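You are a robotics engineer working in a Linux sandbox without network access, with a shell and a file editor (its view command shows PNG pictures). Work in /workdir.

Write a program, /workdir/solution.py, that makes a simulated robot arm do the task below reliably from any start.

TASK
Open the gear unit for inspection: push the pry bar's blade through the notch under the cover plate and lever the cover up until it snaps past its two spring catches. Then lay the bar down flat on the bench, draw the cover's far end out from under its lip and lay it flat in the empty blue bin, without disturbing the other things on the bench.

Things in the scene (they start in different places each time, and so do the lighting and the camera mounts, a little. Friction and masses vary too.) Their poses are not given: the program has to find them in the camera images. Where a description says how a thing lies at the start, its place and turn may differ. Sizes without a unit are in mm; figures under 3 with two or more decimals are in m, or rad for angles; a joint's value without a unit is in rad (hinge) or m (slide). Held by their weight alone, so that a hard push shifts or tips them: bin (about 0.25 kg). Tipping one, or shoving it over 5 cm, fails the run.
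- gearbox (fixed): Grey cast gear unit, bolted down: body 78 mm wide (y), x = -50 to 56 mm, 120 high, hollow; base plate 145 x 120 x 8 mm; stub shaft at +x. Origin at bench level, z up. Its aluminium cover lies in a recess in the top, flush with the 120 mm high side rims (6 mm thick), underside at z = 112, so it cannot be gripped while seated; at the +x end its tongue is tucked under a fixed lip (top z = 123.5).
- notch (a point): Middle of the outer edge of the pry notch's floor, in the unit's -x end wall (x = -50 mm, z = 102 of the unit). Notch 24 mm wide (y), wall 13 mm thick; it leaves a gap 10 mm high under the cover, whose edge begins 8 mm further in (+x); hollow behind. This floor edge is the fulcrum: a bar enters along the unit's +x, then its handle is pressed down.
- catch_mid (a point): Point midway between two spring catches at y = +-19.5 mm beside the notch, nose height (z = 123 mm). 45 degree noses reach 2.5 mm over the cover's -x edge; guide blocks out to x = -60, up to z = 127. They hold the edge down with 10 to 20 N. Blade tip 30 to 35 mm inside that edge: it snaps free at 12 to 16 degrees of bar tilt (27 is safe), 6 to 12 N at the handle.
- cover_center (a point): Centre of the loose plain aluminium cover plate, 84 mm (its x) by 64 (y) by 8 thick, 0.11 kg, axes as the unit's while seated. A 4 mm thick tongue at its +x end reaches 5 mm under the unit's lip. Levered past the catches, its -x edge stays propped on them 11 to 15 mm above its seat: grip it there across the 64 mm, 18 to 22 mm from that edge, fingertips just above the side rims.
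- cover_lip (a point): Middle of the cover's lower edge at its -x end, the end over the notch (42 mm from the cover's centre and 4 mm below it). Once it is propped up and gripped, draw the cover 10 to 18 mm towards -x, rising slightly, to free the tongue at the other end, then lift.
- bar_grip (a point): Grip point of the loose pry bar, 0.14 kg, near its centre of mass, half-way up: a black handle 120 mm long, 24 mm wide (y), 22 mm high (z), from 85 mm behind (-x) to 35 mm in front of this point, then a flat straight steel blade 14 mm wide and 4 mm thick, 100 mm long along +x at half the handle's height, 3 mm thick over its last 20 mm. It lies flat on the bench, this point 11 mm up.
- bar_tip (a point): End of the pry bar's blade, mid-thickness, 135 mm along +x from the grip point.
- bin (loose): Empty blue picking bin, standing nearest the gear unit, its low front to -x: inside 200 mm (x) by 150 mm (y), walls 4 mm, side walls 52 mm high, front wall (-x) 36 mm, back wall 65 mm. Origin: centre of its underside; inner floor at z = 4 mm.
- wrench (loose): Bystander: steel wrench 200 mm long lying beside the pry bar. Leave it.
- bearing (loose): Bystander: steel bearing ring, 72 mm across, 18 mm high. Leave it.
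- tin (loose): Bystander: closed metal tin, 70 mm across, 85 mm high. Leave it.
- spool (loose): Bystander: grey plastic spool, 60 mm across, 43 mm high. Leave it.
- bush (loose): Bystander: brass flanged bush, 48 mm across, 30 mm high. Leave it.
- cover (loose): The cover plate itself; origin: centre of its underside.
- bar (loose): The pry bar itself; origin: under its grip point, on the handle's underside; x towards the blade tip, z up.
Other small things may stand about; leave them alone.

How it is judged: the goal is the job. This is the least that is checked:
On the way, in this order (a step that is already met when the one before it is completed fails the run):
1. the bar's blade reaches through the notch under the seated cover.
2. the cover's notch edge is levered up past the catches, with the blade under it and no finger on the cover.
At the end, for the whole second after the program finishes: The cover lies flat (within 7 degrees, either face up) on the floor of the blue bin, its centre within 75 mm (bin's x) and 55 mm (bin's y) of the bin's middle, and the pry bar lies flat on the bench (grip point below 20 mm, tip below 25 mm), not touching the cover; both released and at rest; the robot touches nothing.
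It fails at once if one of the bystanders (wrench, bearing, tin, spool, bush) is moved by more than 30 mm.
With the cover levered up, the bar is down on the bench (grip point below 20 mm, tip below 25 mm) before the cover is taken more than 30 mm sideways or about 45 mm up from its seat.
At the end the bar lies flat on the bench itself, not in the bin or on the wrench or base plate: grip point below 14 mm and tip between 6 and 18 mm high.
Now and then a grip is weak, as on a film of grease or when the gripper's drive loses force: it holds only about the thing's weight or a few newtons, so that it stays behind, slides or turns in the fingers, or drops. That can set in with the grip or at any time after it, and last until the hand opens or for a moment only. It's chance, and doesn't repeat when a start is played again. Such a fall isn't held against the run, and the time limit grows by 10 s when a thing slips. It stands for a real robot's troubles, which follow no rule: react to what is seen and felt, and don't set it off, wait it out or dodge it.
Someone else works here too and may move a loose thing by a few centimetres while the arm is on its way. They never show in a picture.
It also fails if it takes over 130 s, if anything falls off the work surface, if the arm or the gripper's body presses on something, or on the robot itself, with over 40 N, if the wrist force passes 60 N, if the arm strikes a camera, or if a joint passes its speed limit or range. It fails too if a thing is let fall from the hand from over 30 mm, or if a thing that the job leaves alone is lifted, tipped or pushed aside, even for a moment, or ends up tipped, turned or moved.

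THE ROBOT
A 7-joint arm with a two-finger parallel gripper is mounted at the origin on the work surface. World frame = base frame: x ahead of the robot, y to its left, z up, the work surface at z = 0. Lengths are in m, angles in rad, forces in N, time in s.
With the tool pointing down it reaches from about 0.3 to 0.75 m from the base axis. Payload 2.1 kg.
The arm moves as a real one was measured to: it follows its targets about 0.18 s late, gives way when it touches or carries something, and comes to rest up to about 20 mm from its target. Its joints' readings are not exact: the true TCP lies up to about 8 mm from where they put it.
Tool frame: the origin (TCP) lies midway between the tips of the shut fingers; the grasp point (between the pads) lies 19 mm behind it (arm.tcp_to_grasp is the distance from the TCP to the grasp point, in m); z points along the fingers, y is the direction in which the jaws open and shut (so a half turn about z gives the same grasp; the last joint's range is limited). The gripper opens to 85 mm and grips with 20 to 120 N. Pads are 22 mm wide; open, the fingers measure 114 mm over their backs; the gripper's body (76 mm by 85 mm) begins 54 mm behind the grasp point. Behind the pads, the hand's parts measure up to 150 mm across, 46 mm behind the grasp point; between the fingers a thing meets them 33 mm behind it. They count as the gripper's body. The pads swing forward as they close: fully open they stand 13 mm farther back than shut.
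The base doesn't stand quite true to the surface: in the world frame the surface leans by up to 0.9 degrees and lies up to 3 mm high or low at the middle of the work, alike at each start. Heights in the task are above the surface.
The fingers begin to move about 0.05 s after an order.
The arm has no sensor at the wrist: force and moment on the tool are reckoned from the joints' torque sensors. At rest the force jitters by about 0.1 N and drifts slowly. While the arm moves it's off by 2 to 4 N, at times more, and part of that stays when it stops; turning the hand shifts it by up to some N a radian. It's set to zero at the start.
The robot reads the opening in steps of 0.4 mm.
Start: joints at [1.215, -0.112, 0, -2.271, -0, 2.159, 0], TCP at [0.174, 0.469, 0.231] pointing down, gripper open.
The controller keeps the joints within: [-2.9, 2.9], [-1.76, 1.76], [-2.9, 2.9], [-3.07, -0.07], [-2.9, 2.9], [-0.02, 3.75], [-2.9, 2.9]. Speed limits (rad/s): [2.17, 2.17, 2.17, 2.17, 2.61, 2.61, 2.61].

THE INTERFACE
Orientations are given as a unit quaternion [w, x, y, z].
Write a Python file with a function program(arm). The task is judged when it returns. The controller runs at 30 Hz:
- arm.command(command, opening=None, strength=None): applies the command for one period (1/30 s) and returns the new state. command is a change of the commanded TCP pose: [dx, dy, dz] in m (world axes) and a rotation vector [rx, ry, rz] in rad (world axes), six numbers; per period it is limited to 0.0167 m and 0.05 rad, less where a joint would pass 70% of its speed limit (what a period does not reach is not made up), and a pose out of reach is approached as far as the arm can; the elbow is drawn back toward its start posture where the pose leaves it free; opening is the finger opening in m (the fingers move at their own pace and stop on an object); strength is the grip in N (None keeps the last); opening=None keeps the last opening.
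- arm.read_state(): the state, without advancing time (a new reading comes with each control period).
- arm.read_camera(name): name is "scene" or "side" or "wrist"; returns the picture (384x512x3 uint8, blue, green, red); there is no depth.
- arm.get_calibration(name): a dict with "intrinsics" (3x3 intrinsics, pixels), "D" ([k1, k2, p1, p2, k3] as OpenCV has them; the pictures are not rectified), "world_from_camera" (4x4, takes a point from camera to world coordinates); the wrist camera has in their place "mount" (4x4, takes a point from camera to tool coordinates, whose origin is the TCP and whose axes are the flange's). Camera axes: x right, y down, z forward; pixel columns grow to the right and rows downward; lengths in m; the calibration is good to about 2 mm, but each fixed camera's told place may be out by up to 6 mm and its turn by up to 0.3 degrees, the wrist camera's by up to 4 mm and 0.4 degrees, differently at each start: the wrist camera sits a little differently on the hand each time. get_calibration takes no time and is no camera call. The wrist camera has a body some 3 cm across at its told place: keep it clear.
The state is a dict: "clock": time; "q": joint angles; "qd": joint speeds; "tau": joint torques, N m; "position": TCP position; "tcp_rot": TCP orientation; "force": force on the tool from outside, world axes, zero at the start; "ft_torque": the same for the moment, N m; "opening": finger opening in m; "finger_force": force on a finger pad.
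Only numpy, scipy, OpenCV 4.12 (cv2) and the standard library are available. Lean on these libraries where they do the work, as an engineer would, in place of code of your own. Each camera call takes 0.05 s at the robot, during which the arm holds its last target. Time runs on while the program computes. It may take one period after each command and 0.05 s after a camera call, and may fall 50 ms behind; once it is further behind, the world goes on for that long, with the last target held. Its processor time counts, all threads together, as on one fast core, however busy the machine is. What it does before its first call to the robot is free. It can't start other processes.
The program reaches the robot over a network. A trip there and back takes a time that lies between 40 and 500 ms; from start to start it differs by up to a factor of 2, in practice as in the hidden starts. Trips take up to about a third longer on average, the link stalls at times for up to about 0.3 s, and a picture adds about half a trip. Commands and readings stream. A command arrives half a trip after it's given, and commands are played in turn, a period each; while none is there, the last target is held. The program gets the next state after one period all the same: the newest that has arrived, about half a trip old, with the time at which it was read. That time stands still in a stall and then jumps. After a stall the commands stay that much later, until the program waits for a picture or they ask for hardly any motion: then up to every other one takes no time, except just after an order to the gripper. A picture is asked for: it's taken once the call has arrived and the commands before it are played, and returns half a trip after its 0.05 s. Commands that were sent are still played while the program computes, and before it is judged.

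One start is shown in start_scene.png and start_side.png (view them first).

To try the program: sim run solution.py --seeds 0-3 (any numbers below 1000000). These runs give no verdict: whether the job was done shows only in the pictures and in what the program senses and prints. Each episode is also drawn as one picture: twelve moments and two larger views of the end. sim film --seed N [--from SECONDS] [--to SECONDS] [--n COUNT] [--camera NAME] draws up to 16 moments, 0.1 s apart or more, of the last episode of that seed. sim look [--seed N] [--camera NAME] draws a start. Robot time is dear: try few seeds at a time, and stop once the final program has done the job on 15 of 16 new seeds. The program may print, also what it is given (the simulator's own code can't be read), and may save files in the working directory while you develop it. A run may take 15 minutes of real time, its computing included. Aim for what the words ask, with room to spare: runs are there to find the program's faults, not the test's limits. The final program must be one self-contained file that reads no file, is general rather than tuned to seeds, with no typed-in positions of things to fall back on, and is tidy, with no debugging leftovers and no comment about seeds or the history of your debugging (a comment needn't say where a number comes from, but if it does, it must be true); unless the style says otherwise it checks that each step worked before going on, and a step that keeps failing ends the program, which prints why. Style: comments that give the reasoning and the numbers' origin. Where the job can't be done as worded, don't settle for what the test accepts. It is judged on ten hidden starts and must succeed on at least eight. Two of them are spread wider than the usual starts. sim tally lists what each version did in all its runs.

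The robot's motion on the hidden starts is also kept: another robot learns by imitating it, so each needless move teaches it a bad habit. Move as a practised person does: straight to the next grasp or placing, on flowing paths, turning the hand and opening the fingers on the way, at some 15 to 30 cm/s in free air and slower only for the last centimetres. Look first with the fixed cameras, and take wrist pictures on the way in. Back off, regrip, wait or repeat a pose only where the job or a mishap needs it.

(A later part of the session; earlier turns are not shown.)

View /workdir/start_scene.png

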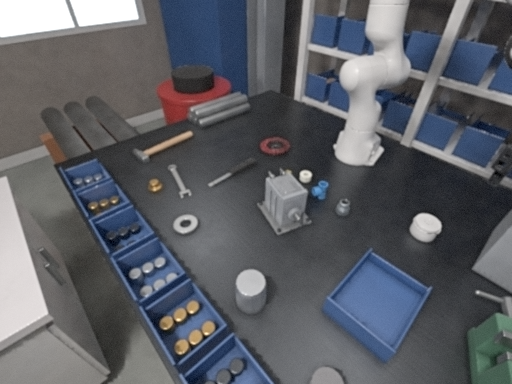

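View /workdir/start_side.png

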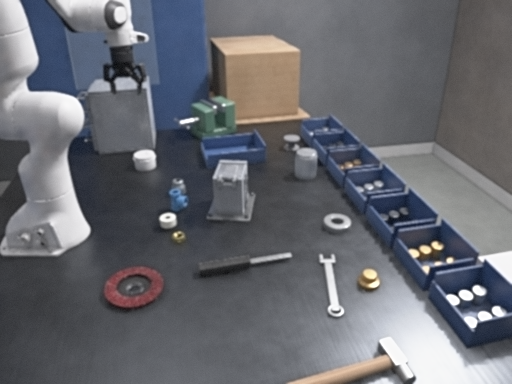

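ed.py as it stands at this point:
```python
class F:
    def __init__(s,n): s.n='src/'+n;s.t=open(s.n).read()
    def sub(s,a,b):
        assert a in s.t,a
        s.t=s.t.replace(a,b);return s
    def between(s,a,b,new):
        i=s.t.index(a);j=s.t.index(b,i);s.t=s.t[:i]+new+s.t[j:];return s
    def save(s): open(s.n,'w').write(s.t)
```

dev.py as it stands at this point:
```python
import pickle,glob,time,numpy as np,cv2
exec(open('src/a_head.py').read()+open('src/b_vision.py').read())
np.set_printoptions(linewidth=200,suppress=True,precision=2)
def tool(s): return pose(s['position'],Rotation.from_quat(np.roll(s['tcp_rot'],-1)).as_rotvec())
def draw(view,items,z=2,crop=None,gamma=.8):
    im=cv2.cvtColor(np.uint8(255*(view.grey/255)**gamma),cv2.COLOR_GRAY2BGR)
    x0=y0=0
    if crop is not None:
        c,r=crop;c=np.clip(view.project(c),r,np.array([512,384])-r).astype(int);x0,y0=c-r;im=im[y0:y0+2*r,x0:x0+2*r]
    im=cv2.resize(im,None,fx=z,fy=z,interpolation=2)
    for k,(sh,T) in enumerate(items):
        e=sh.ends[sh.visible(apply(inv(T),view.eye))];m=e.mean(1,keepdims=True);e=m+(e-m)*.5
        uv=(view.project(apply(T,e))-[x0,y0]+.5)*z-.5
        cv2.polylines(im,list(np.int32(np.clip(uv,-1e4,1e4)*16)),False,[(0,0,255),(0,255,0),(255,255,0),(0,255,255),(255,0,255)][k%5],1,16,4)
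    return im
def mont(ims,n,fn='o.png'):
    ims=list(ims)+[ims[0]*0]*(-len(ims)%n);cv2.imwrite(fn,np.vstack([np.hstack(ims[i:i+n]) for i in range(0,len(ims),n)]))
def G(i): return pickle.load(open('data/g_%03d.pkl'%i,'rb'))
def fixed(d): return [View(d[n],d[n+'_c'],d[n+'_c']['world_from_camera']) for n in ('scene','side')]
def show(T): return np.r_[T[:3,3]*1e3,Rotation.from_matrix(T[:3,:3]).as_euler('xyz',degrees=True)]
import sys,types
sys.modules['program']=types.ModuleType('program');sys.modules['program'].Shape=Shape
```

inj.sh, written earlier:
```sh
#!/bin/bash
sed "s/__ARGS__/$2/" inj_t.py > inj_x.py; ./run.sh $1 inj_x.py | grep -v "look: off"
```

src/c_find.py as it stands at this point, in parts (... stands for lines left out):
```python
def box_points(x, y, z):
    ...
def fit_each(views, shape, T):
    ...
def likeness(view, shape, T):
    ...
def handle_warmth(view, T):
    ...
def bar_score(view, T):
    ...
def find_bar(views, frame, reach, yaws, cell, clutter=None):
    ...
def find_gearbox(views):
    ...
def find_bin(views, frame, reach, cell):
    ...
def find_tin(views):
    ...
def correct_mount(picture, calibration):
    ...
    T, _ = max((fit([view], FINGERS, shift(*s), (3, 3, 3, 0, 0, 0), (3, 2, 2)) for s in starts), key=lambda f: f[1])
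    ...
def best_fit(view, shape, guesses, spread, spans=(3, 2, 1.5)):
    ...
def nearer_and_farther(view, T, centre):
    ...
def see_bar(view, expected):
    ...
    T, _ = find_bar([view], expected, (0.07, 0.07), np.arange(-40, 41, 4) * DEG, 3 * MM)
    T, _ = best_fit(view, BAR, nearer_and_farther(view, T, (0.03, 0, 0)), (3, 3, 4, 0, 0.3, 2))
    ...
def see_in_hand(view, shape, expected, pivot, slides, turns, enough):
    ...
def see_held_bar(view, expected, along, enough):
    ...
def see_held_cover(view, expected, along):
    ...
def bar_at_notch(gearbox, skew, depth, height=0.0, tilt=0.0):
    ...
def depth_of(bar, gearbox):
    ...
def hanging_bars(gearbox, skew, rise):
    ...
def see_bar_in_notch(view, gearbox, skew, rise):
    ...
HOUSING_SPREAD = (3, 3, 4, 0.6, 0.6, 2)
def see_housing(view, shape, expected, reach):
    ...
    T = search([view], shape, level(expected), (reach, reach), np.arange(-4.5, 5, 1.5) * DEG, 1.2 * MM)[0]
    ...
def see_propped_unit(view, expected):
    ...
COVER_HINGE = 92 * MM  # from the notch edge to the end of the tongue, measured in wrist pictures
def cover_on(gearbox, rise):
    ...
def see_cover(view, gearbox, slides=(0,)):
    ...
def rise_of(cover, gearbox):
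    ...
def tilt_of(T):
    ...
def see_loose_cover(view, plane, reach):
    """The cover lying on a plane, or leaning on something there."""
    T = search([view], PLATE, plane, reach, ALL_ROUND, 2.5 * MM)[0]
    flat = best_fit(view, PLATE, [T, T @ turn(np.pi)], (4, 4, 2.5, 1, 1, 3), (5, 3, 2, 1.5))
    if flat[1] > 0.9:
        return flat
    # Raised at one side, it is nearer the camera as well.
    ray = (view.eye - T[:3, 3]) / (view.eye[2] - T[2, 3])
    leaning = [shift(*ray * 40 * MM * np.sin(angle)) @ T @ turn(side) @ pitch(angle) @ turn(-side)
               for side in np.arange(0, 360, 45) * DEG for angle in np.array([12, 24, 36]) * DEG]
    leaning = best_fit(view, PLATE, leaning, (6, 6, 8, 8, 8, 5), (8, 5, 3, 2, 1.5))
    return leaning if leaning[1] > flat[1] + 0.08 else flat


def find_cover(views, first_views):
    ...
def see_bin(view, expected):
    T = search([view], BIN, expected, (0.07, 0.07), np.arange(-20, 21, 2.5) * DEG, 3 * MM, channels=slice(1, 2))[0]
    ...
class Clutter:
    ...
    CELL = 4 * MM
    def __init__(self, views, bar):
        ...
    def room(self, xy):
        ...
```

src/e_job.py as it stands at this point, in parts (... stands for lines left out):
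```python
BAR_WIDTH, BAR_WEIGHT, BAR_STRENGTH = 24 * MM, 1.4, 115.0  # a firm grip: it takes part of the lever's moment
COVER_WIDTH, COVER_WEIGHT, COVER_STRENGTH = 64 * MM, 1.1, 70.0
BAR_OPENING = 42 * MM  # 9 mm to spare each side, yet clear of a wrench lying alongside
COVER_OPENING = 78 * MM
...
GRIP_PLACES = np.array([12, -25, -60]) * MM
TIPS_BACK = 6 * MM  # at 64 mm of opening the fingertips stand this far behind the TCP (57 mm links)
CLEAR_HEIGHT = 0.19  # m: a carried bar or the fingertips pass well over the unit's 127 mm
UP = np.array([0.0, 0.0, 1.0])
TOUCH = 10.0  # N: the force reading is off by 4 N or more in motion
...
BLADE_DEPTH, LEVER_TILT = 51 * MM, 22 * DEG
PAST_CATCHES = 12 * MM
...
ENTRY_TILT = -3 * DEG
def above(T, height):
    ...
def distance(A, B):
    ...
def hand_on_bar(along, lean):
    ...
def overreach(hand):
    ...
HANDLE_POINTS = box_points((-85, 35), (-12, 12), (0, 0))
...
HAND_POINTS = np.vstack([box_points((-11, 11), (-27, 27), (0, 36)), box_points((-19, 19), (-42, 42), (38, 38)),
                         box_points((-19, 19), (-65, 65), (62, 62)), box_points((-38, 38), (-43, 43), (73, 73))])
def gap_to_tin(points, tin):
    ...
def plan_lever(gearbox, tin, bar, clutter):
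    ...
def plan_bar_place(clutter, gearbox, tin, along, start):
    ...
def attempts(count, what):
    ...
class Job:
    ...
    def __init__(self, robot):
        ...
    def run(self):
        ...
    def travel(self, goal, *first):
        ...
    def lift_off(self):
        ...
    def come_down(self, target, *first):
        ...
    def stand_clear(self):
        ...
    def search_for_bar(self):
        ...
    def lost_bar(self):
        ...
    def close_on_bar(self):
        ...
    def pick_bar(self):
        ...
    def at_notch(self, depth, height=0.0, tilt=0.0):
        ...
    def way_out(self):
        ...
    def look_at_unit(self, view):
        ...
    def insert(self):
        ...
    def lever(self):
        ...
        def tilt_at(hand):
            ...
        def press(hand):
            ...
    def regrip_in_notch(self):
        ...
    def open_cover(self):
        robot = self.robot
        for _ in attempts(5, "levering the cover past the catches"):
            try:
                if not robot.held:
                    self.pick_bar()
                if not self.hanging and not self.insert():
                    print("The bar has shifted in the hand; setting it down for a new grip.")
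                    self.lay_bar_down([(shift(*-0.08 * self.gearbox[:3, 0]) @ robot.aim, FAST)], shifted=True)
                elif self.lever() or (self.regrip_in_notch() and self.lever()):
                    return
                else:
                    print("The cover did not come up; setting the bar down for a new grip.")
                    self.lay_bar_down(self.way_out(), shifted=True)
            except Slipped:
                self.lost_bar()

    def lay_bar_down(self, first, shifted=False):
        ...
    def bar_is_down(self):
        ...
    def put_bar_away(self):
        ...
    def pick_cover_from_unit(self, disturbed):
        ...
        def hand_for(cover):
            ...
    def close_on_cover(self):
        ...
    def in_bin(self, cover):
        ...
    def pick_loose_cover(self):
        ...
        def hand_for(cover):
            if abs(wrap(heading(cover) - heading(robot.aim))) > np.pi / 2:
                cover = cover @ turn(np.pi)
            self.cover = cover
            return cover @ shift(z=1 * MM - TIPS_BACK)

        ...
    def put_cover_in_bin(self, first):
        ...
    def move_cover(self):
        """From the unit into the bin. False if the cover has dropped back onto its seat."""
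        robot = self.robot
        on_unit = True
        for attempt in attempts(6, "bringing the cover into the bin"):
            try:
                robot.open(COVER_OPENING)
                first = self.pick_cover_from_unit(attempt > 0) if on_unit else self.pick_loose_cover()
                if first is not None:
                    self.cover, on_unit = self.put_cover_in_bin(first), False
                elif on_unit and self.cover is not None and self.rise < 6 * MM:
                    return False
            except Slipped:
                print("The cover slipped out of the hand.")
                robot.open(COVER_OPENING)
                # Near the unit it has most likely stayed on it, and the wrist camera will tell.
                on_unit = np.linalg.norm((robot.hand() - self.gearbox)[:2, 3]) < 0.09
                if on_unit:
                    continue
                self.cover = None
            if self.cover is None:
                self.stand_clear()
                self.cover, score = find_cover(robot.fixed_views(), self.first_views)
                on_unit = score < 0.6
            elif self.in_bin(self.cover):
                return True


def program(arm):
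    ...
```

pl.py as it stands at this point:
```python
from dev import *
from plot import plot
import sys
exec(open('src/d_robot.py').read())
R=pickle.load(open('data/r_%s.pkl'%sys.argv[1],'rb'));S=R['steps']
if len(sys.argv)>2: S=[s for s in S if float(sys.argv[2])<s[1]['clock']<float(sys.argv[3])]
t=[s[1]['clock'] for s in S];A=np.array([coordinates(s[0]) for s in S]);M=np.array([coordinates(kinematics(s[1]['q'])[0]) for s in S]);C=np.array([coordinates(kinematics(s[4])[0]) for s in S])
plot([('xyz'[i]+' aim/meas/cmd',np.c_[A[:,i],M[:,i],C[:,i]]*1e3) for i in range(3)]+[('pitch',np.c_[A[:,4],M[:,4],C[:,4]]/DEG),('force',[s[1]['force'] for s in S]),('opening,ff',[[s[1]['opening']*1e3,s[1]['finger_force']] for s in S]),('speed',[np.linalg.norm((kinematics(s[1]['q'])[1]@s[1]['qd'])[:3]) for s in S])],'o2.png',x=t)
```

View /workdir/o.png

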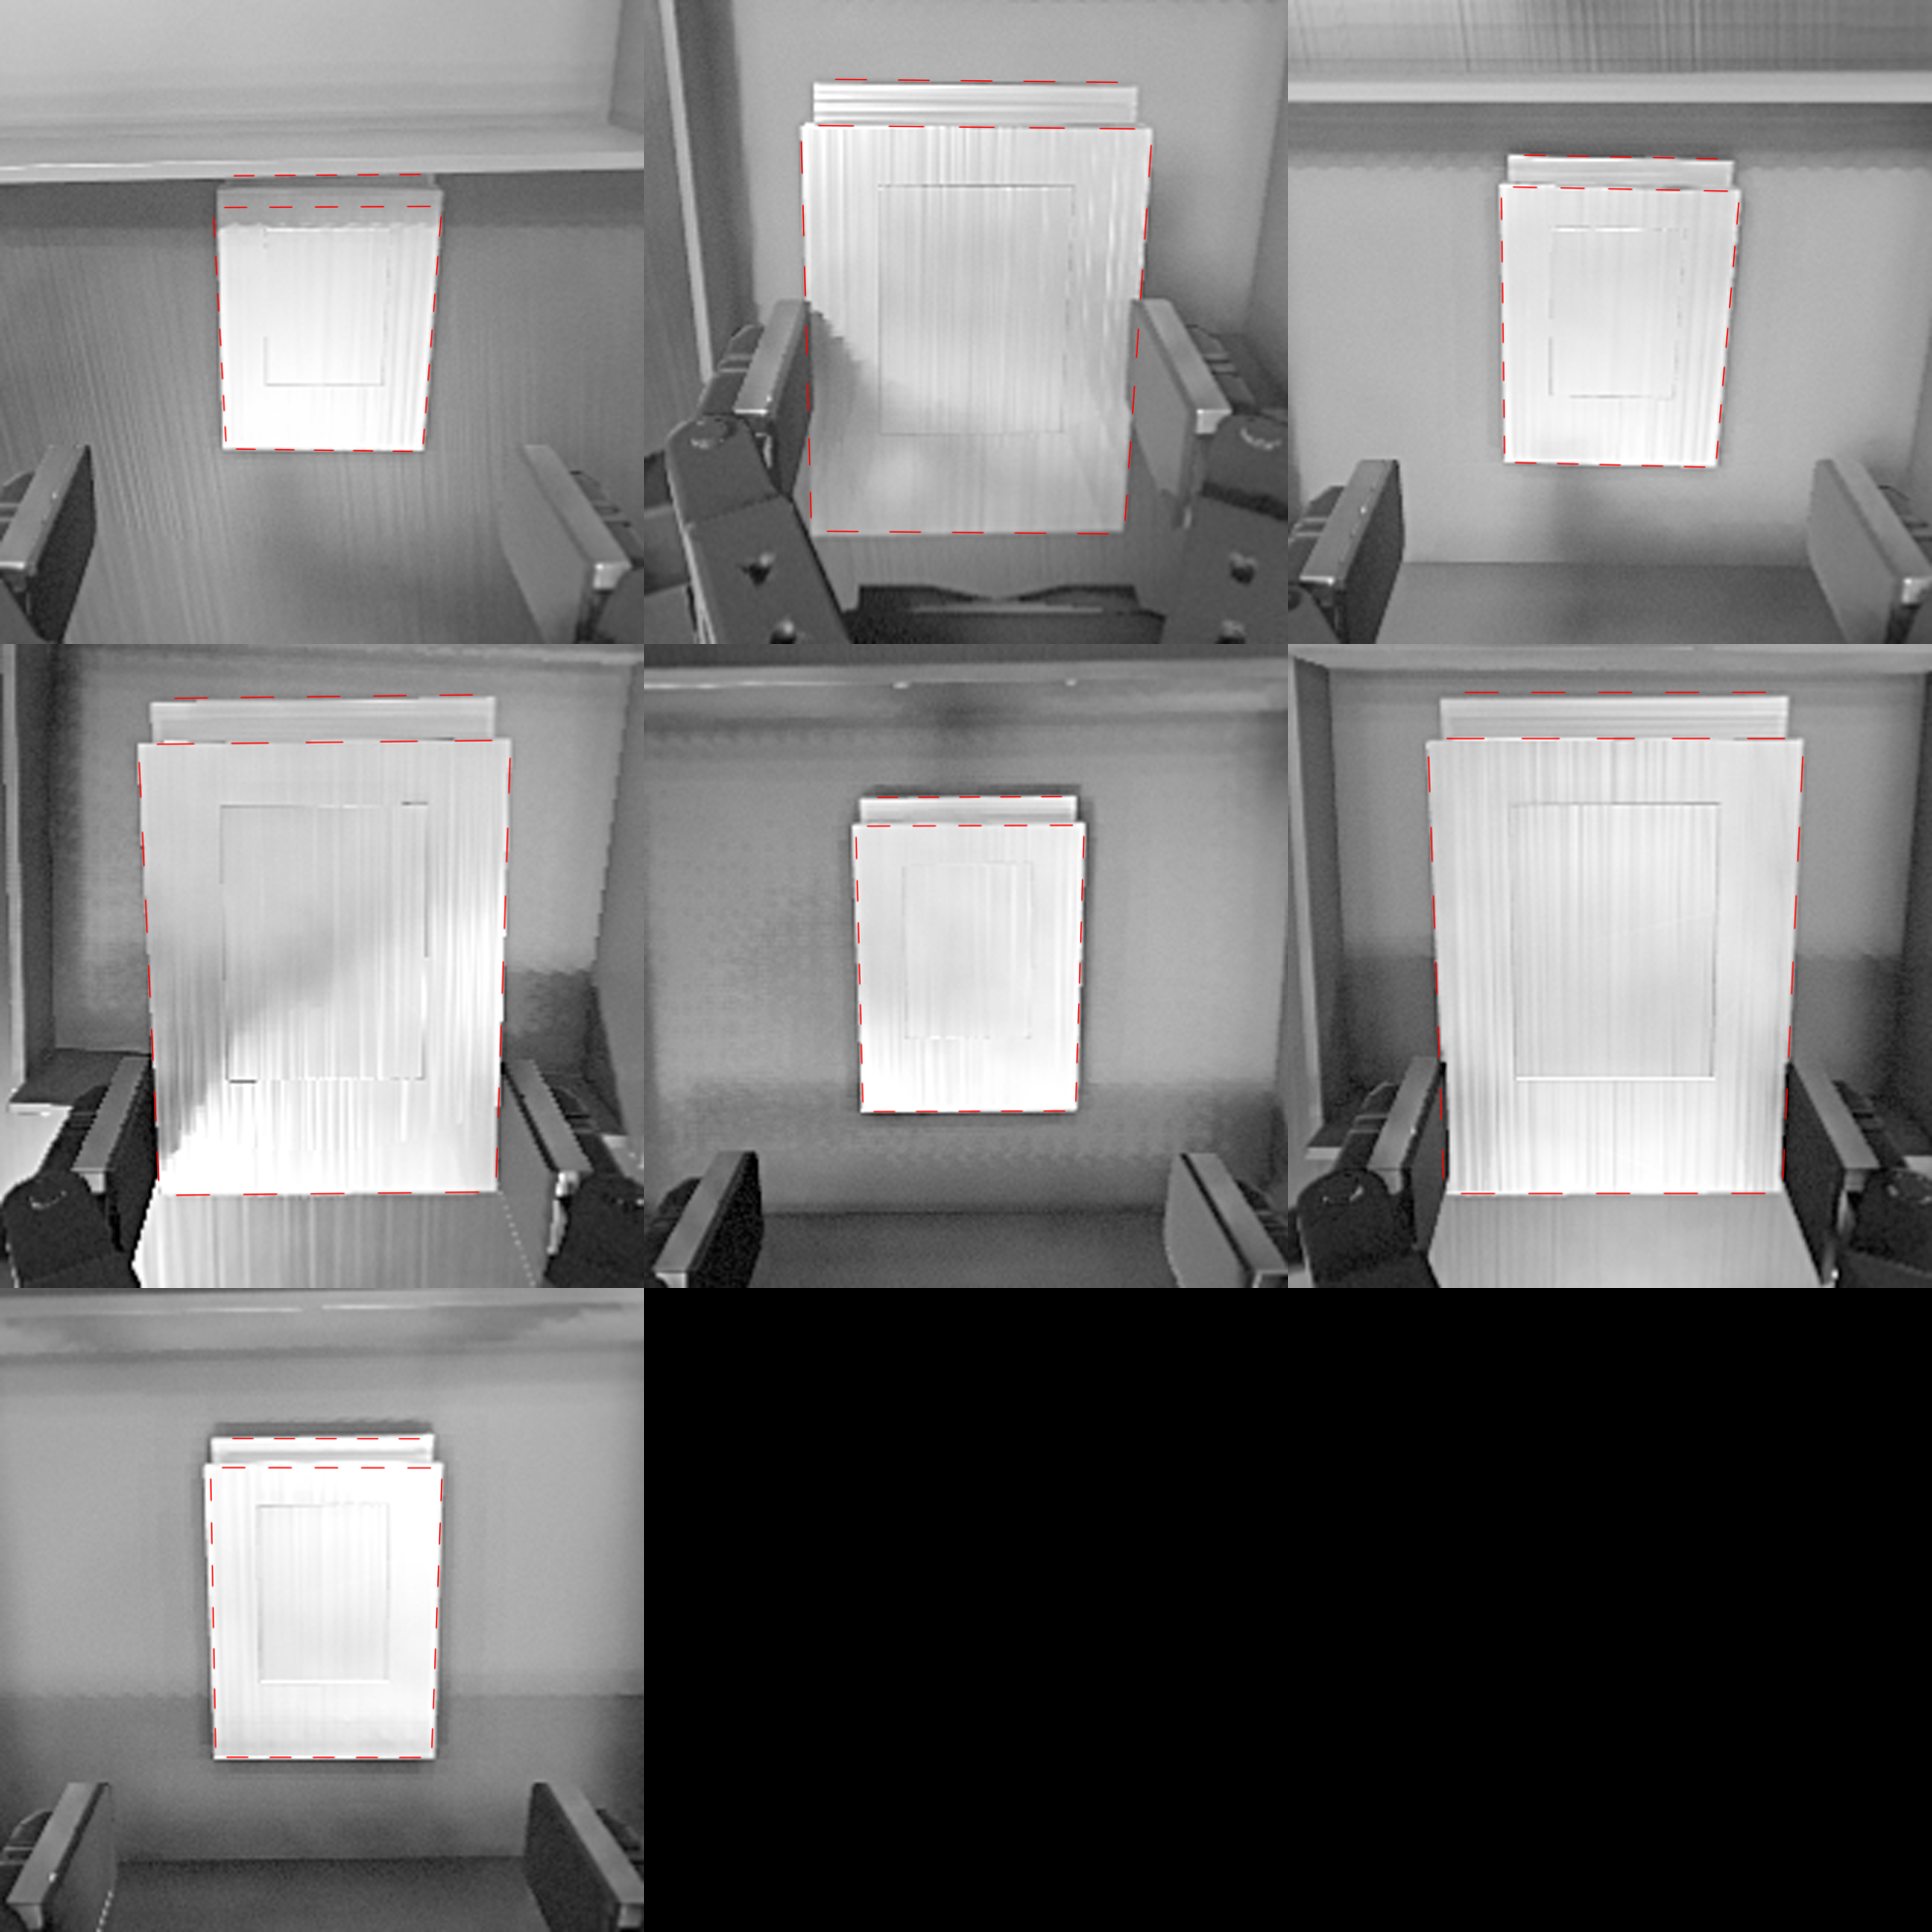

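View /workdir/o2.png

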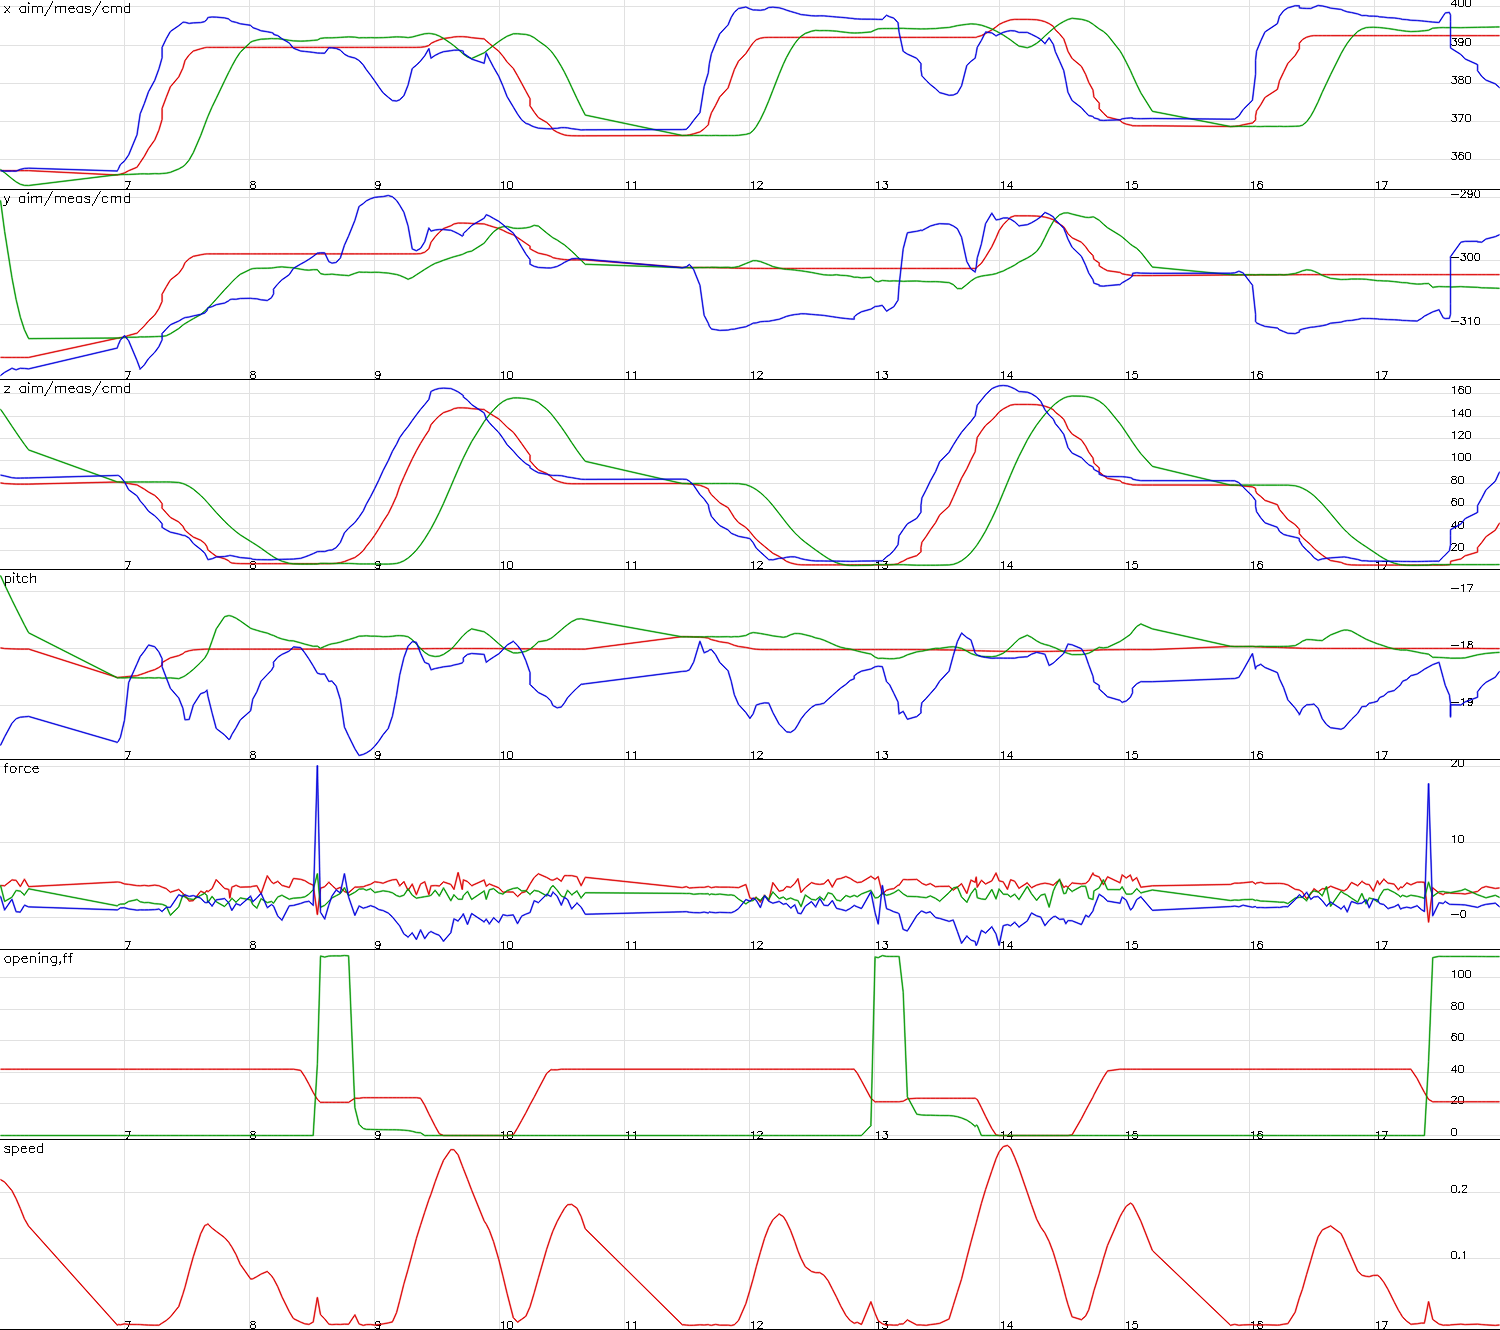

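```bash
cd /workdir; cat > e1.py <<'E'
from ed import F
f=F('c_find.py')
f.sub('''    leaning = best_fit(view, PLATE, leaning, (6, 6, 8, 8, 8, 5), (8, 5, 3, 2, 1.5))
    return leaning if leaning[1] > flat[1] + 0.08 else flat
''','''    T, score = best_fit(view, PLATE, leaning, (6, 6, 8, 8, 8, 5), (8, 5, 3, 2, 1.5))
    if score < flat[1] + 0.08:
        return flat
    return (T if tilt_of(T) > 9 * DEG else level(T)), score  # one picture cannot tell a smaller tilt
''')
f.save()
f=F('e_job.py')
f.sub("            return cover @ shift(z=1 * MM - TIPS_BACK)\n","            # The bright plate is seen a few mm too near, and touching the bench does no harm.\n            return cover @ shift(z=-2 * MM - TIPS_BACK)\n")
f.sub('attempts(5, "levering','attempts(7, "levering')
f.sub('attempts(6, "bringing','attempts(7, "bringing')
f.save()
E
python3 e1.py;  ./inj.sh 11 "'put_cover_in_bin',0,-0.07"; ./inj.sh 13 "'put_cover_in_bin',50,-0.06"; ./inj.sh 15 "'put_cover_in_bin',27,'drop'"
```

```text
seed 11: ran (41.31 s, 1.59 s of it while the program computed)
  peaks (forces smoothed over 0.04 s; joint_speed as a share of its limit): {'wrist_N': 16.05, 'joint_speed': 0.38}
  printed:
      1.7 find_bar [536.8, -255.9, 0.0, 0.0, -0.0, 49.5] rel  s=1.05 446ms
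    plan along 12 lean 18 skew 0 gap 275
      7.1 see_bar [535.1, -263.2, 1.2, -0.0, -0.0, 48.8] rel [-6.7, -3.5, 1.2, -0.0, -0.0, -0.7] s=1.30 55ms
     11.7 see_held_bar [398.5, -85.3, 143.7, -0.0, -0.2, 69.3] rel [1.8, 0.1, 0.1, -0.0, -0.1, -0.0] s=1.05 79ms
     11.7 see_housing [471.8, 80.8, -0.0, -0.3, 0.0, 69.2] rel [-2.6, -7.9, -0.0, -0.3, 0.0, -0.2] s=0.55 24ms
     15.6 see_housing [469.4, 84.0, 2.5, 0.1, -0.3, 69.8] rel [2.1, 3.4, 2.5, 0.4, -0.3, 0.6] s=0.58 19ms
     15.6 see_cover [470.1, 83.4, 124.2, 0.1, 10.8, 70.3] rel [0.4, -0.8, 121.7, 0.0, 11.1, 0.5] s=0.59 19ms
          RISE 17.8
          lever True
     19.3 see_bar [408.4, -189.4, 1.3, -0.0, -0.0, 69.1] rel [0.5, -1.9, 0.1, -0.0, -0.0, -0.1] s=1.35 66ms
     22.3 see_propped_unit [472.4, 82.0, 2.6, -0.3, -0.2, 69.2] rel [1.3, -0.2, 2.6, 0.1, -0.2, -0.1] s=0.55 39ms
          RISE 12.0
    INJECT -0.07 23.9 [463.9, 62.4, 119.9, -0.2, -0.1, 69.3]
       ff 74.6 op 61.8
       ff 1.6 op 64.0
       ff 0.0 op 64.0
       ff 0.0 op 42.2
    The cover slipped out of the hand.
     29.0 find_cover [735.8, -107.7, 0.0, 0.0, -0.0, 67.5] rel  s=0.58 91ms
     31.2 see_housing [473.4, 81.9, -1.6, 0.1, 0.1, 69.4] rel [0.2, -0.9, -4.2, 0.3, 0.2, 0.2] s=0.39 22ms
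     31.2 see_cover [467.7, 67.8, 125.2, 0.0, 12.8, 69.3] rel [-15.4, 0.5, 126.8, -0.0, 12.7, -0.1] s=0.76 149ms
          RISE 24.0
     35.9 see_bin [425.7, 288.6, 0.1, 0.0, 0.0, -0.3] rel [9.7, 0.7, 0.1, 0.0, 0.0, -0.0] s=0.65 7ms
     35.9 see_held_cover [416.6, 293.3, 142.9, 0.1, -3.6, 89.9] rel [4.9, 0.1, -2.6, -0.0, -3.5, 0.1] s=0.74 115ms
     39.8 see_loose_cover [432.6, 294.6, 6.3, 0.0, 0.1, 89.9] rel [6.0, -6.9, 2.2, 0.0, 0.1, 0.2] s=1.12 24ms
    Done: the cover is in the bin and the bar on the bench.
seed 11 drawn, picture: /workdir/pics/film_75_11.png
1 run
seed 13: ran (32.42 s, 1.32 s of it while the program computed)
  peaks (forces smoothed over 0.04 s; joint_speed as a share of its limit): {'wrist_N': 12.01, 'joint_speed': 0.53}; upsets: ['bar was moved 32 mm at 4.9 s']
  printed:
      1.2 find_bar [530.4, -271.9, 0.0, -0.0, 0.0, 175.6] rel  s=0.92 419ms
    plan along 12 lean 18 skew 0 gap 156
      6.2 see_bar [517.1, -306.6, 3.3, -0.0, 0.0, 173.8] rel [10.5, 35.6, 3.3, -0.0, 0.0, -1.8] s=1.14 55ms
     11.1 see_held_bar [495.7, -14.8, 144.4, 0.1, -0.1, 80.4] rel [-0.8, 0.2, 0.0, -0.0, -0.0, -0.0] s=1.02 3ms
     11.1 see_housing [535.2, 161.8, 1.5, -0.2, 0.0, 79.3] rel [-2.9, -8.2, 1.5, -0.2, 0.0, -1.2] s=0.62 19ms
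     14.8 see_housing [533.8, 163.9, 3.0, 0.0, -0.1, 79.6] rel [1.9, 1.7, 1.5, 0.2, -0.2, 0.4] s=0.56 15ms
     14.8 see_cover [534.7, 165.2, 124.8, 0.0, 11.5, 80.3] rel [1.7, -0.5, 121.8, -0.0, 11.6, 0.7] s=0.45 15ms
          RISE 18.3
          lever True
     18.1 see_bar [481.3, -150.0, 1.4, 0.0, -0.0, 79.1] rel [-0.2, -3.3, -1.9, 0.0, -0.0, -0.2] s=1.20 59ms
     21.1 see_propped_unit [537.4, 159.4, 2.0, -0.4, -0.3, 79.2] rel [-1.9, -2.5, 0.5, -0.3, -0.4, -0.1] s=0.57 39ms
          RISE 12.0
    INJECT -0.06 24.4 [536.2, 152.1, 169.4, -0.3, 0.3, 81.3]
       ff 76.4 op 61.8
     25.8 see_bin [596.4, 386.5, -2.4, 0.0, 0.0, 3.5] rel [12.4, -5.0, -2.4, 0.0, -0.0, -1.4] s=0.70 8ms
     25.8 see_held_cover [585.1, 397.1, 130.2, -0.6, 27.6, 93.7] rel [5.7, -0.1, -15.9, -0.6, 27.8, -1.4] s=0.35 107ms
    The cover has turned in the hand; laying it down over its low end.
       ff 0.0 op 64.0
    The cover slipped out of the hand.
     29.2 find_cover [568.4, 388.5, 0.0, 0.0, -0.0, 105.2] rel  s=0.65 83ms
     30.9 see_loose_cover [582.5, 388.2, 11.5, 0.0, 0.0, 105.0] rel [-4.0, -13.5, 11.5, 0.0, 0.0, -0.2] s=1.15 79ms
    Done: the cover is in the bin and the bar on the bench.
seed 13 drawn, picture: /workdir/pics/film_76_13.png
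1 run
seed 15: ran (45.15 s, 1.56 s of it while the program computed)
  peaks (forces smoothed over 0.04 s; joint_speed as a share of its limit): {'wrist_N': 16.05, 'joint_speed': 0.49}
  printed:
      1.5 find_bar [441.1, -358.2, -0.0, -0.0, 0.0, -174.0] rel  s=1.06 447ms
    plan along 12 lean 18 skew 0 gap 144
      7.2 see_bar [439.2, -369.0, 3.4, 0.0, 0.0, -173.3] rel [3.1, 10.5, 3.4, 0.0, 0.0, 0.7] s=1.28 55ms
     12.9 see_held_bar [485.8, 95.7, 144.5, 0.1, -0.2, 70.2] rel [-0.6, 0.3, -0.0, -0.0, 0.0, 0.1] s=1.09 0ms
     12.9 see_housing [555.2, 265.2, 3.2, -0.2, -0.2, 70.0] rel [-0.4, -5.8, 3.2, -0.2, -0.2, -0.2] s=0.61 19ms
     16.5 see_housing [553.7, 267.6, 5.3, -0.0, -0.1, 70.4] rel [1.8, 2.2, 2.1, 0.2, 0.0, 0.4] s=0.55 15ms
     16.5 see_cover [553.7, 267.5, 128.0, -0.0, 12.0, 70.8] rel [0.1, -0.1, 122.8, 0.0, 12.1, 0.4] s=0.59 19ms
          RISE 19.6
          lever True
     20.0 see_bar [496.8, 8.0, 3.6, -0.0, -0.0, 70.5] rel [0.8, -3.7, 0.2, -0.0, -0.0, 0.5] s=1.27 63ms
     22.8 see_propped_unit [554.8, 262.7, 3.4, 0.0, 0.1, 69.9] rel [-2.4, -0.5, 0.2, 0.2, 0.3, -0.2] s=0.59 35ms
          RISE 12.0
    INJECT drop 25.2 [544.9, 235.6, 128.0, 0.0, 1.6, 70.0]
    The cover slipped out of the hand.
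     28.7 find_cover [764.7, -105.5, -0.0, 0.0, 0.0, 127.6] rel  s=0.47 79ms
     30.8 see_housing [545.4, 255.3, 5.5, -0.1, -0.0, 69.6] rel [-10.2, 6.3, 2.0, -0.2, -0.2, -0.3] s=0.45 20ms
     30.8 see_cover [543.6, 252.7, 125.6, -0.1, 8.7, 69.5] rel [-3.0, 0.5, 120.1, -0.0, 8.7, -0.0] s=0.38 123ms
     30.8 see_loose_cover [539.8, 257.3, 127.9, -0.0, -0.0, -108.0] rel [-0.0, 5.7, 0.4, -0.2, -0.1, -177.5] s=0.95 19ms
          RISE 10.4
     40.1 see_bin [381.9, 425.8, -0.6, -0.0, 0.0, 5.1] rel [11.1, 1.9, -0.6, -0.0, 0.0, -0.4] s=0.40 7ms
     40.1 see_held_cover [372.5, 423.4, 148.5, -0.2, -5.4, -83.8] rel [-1.1, 0.6, 2.8, -0.1, -5.2, 0.8] s=0.64 111ms
     43.6 see_loose_cover [388.3, 431.4, 7.3, -0.1, -0.5, 96.2] rel [-5.1, 6.9, 4.0, -0.1, -0.5, -178.9] s=0.95 23ms
    Done: the cover is in the bin and the bar on the bench.
seed 15 drawn, picture: /workdir/pics/film_77_15.png
1 run
```

```bash
cd /workdir; cat > vr2.py <<'E'
from dev import *
ims=[]
for a in sys.argv[1:]:
    seed,t0=a.split(':')
    R=pickle.load(open('data/r_%s.pkl'%seed,'rb'))
    for k,p in enumerate(R['pics']):
        if p[3]['clock']<float(t0) or p[0]!='wrist': continue
        S=[s for s in R['see'] if s[8]==k];v=View(p[1],p[4],S[0][4] if S else np.eye(4))
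        im=draw(v,[(globals()[s[1]],s[5]) for s in S],1.25);cv2.putText(im,'%s t=%.1f'%(seed,p[3]['clock']),(5,20),0,.6,(0,255,255));ims.append(im)
mont(ims,3)
E
python3 vr2.py 11:27 13:25 15:27; python3 pl.py 15 24 45
```

View /workdir/o.png

View /workdir/o2.png

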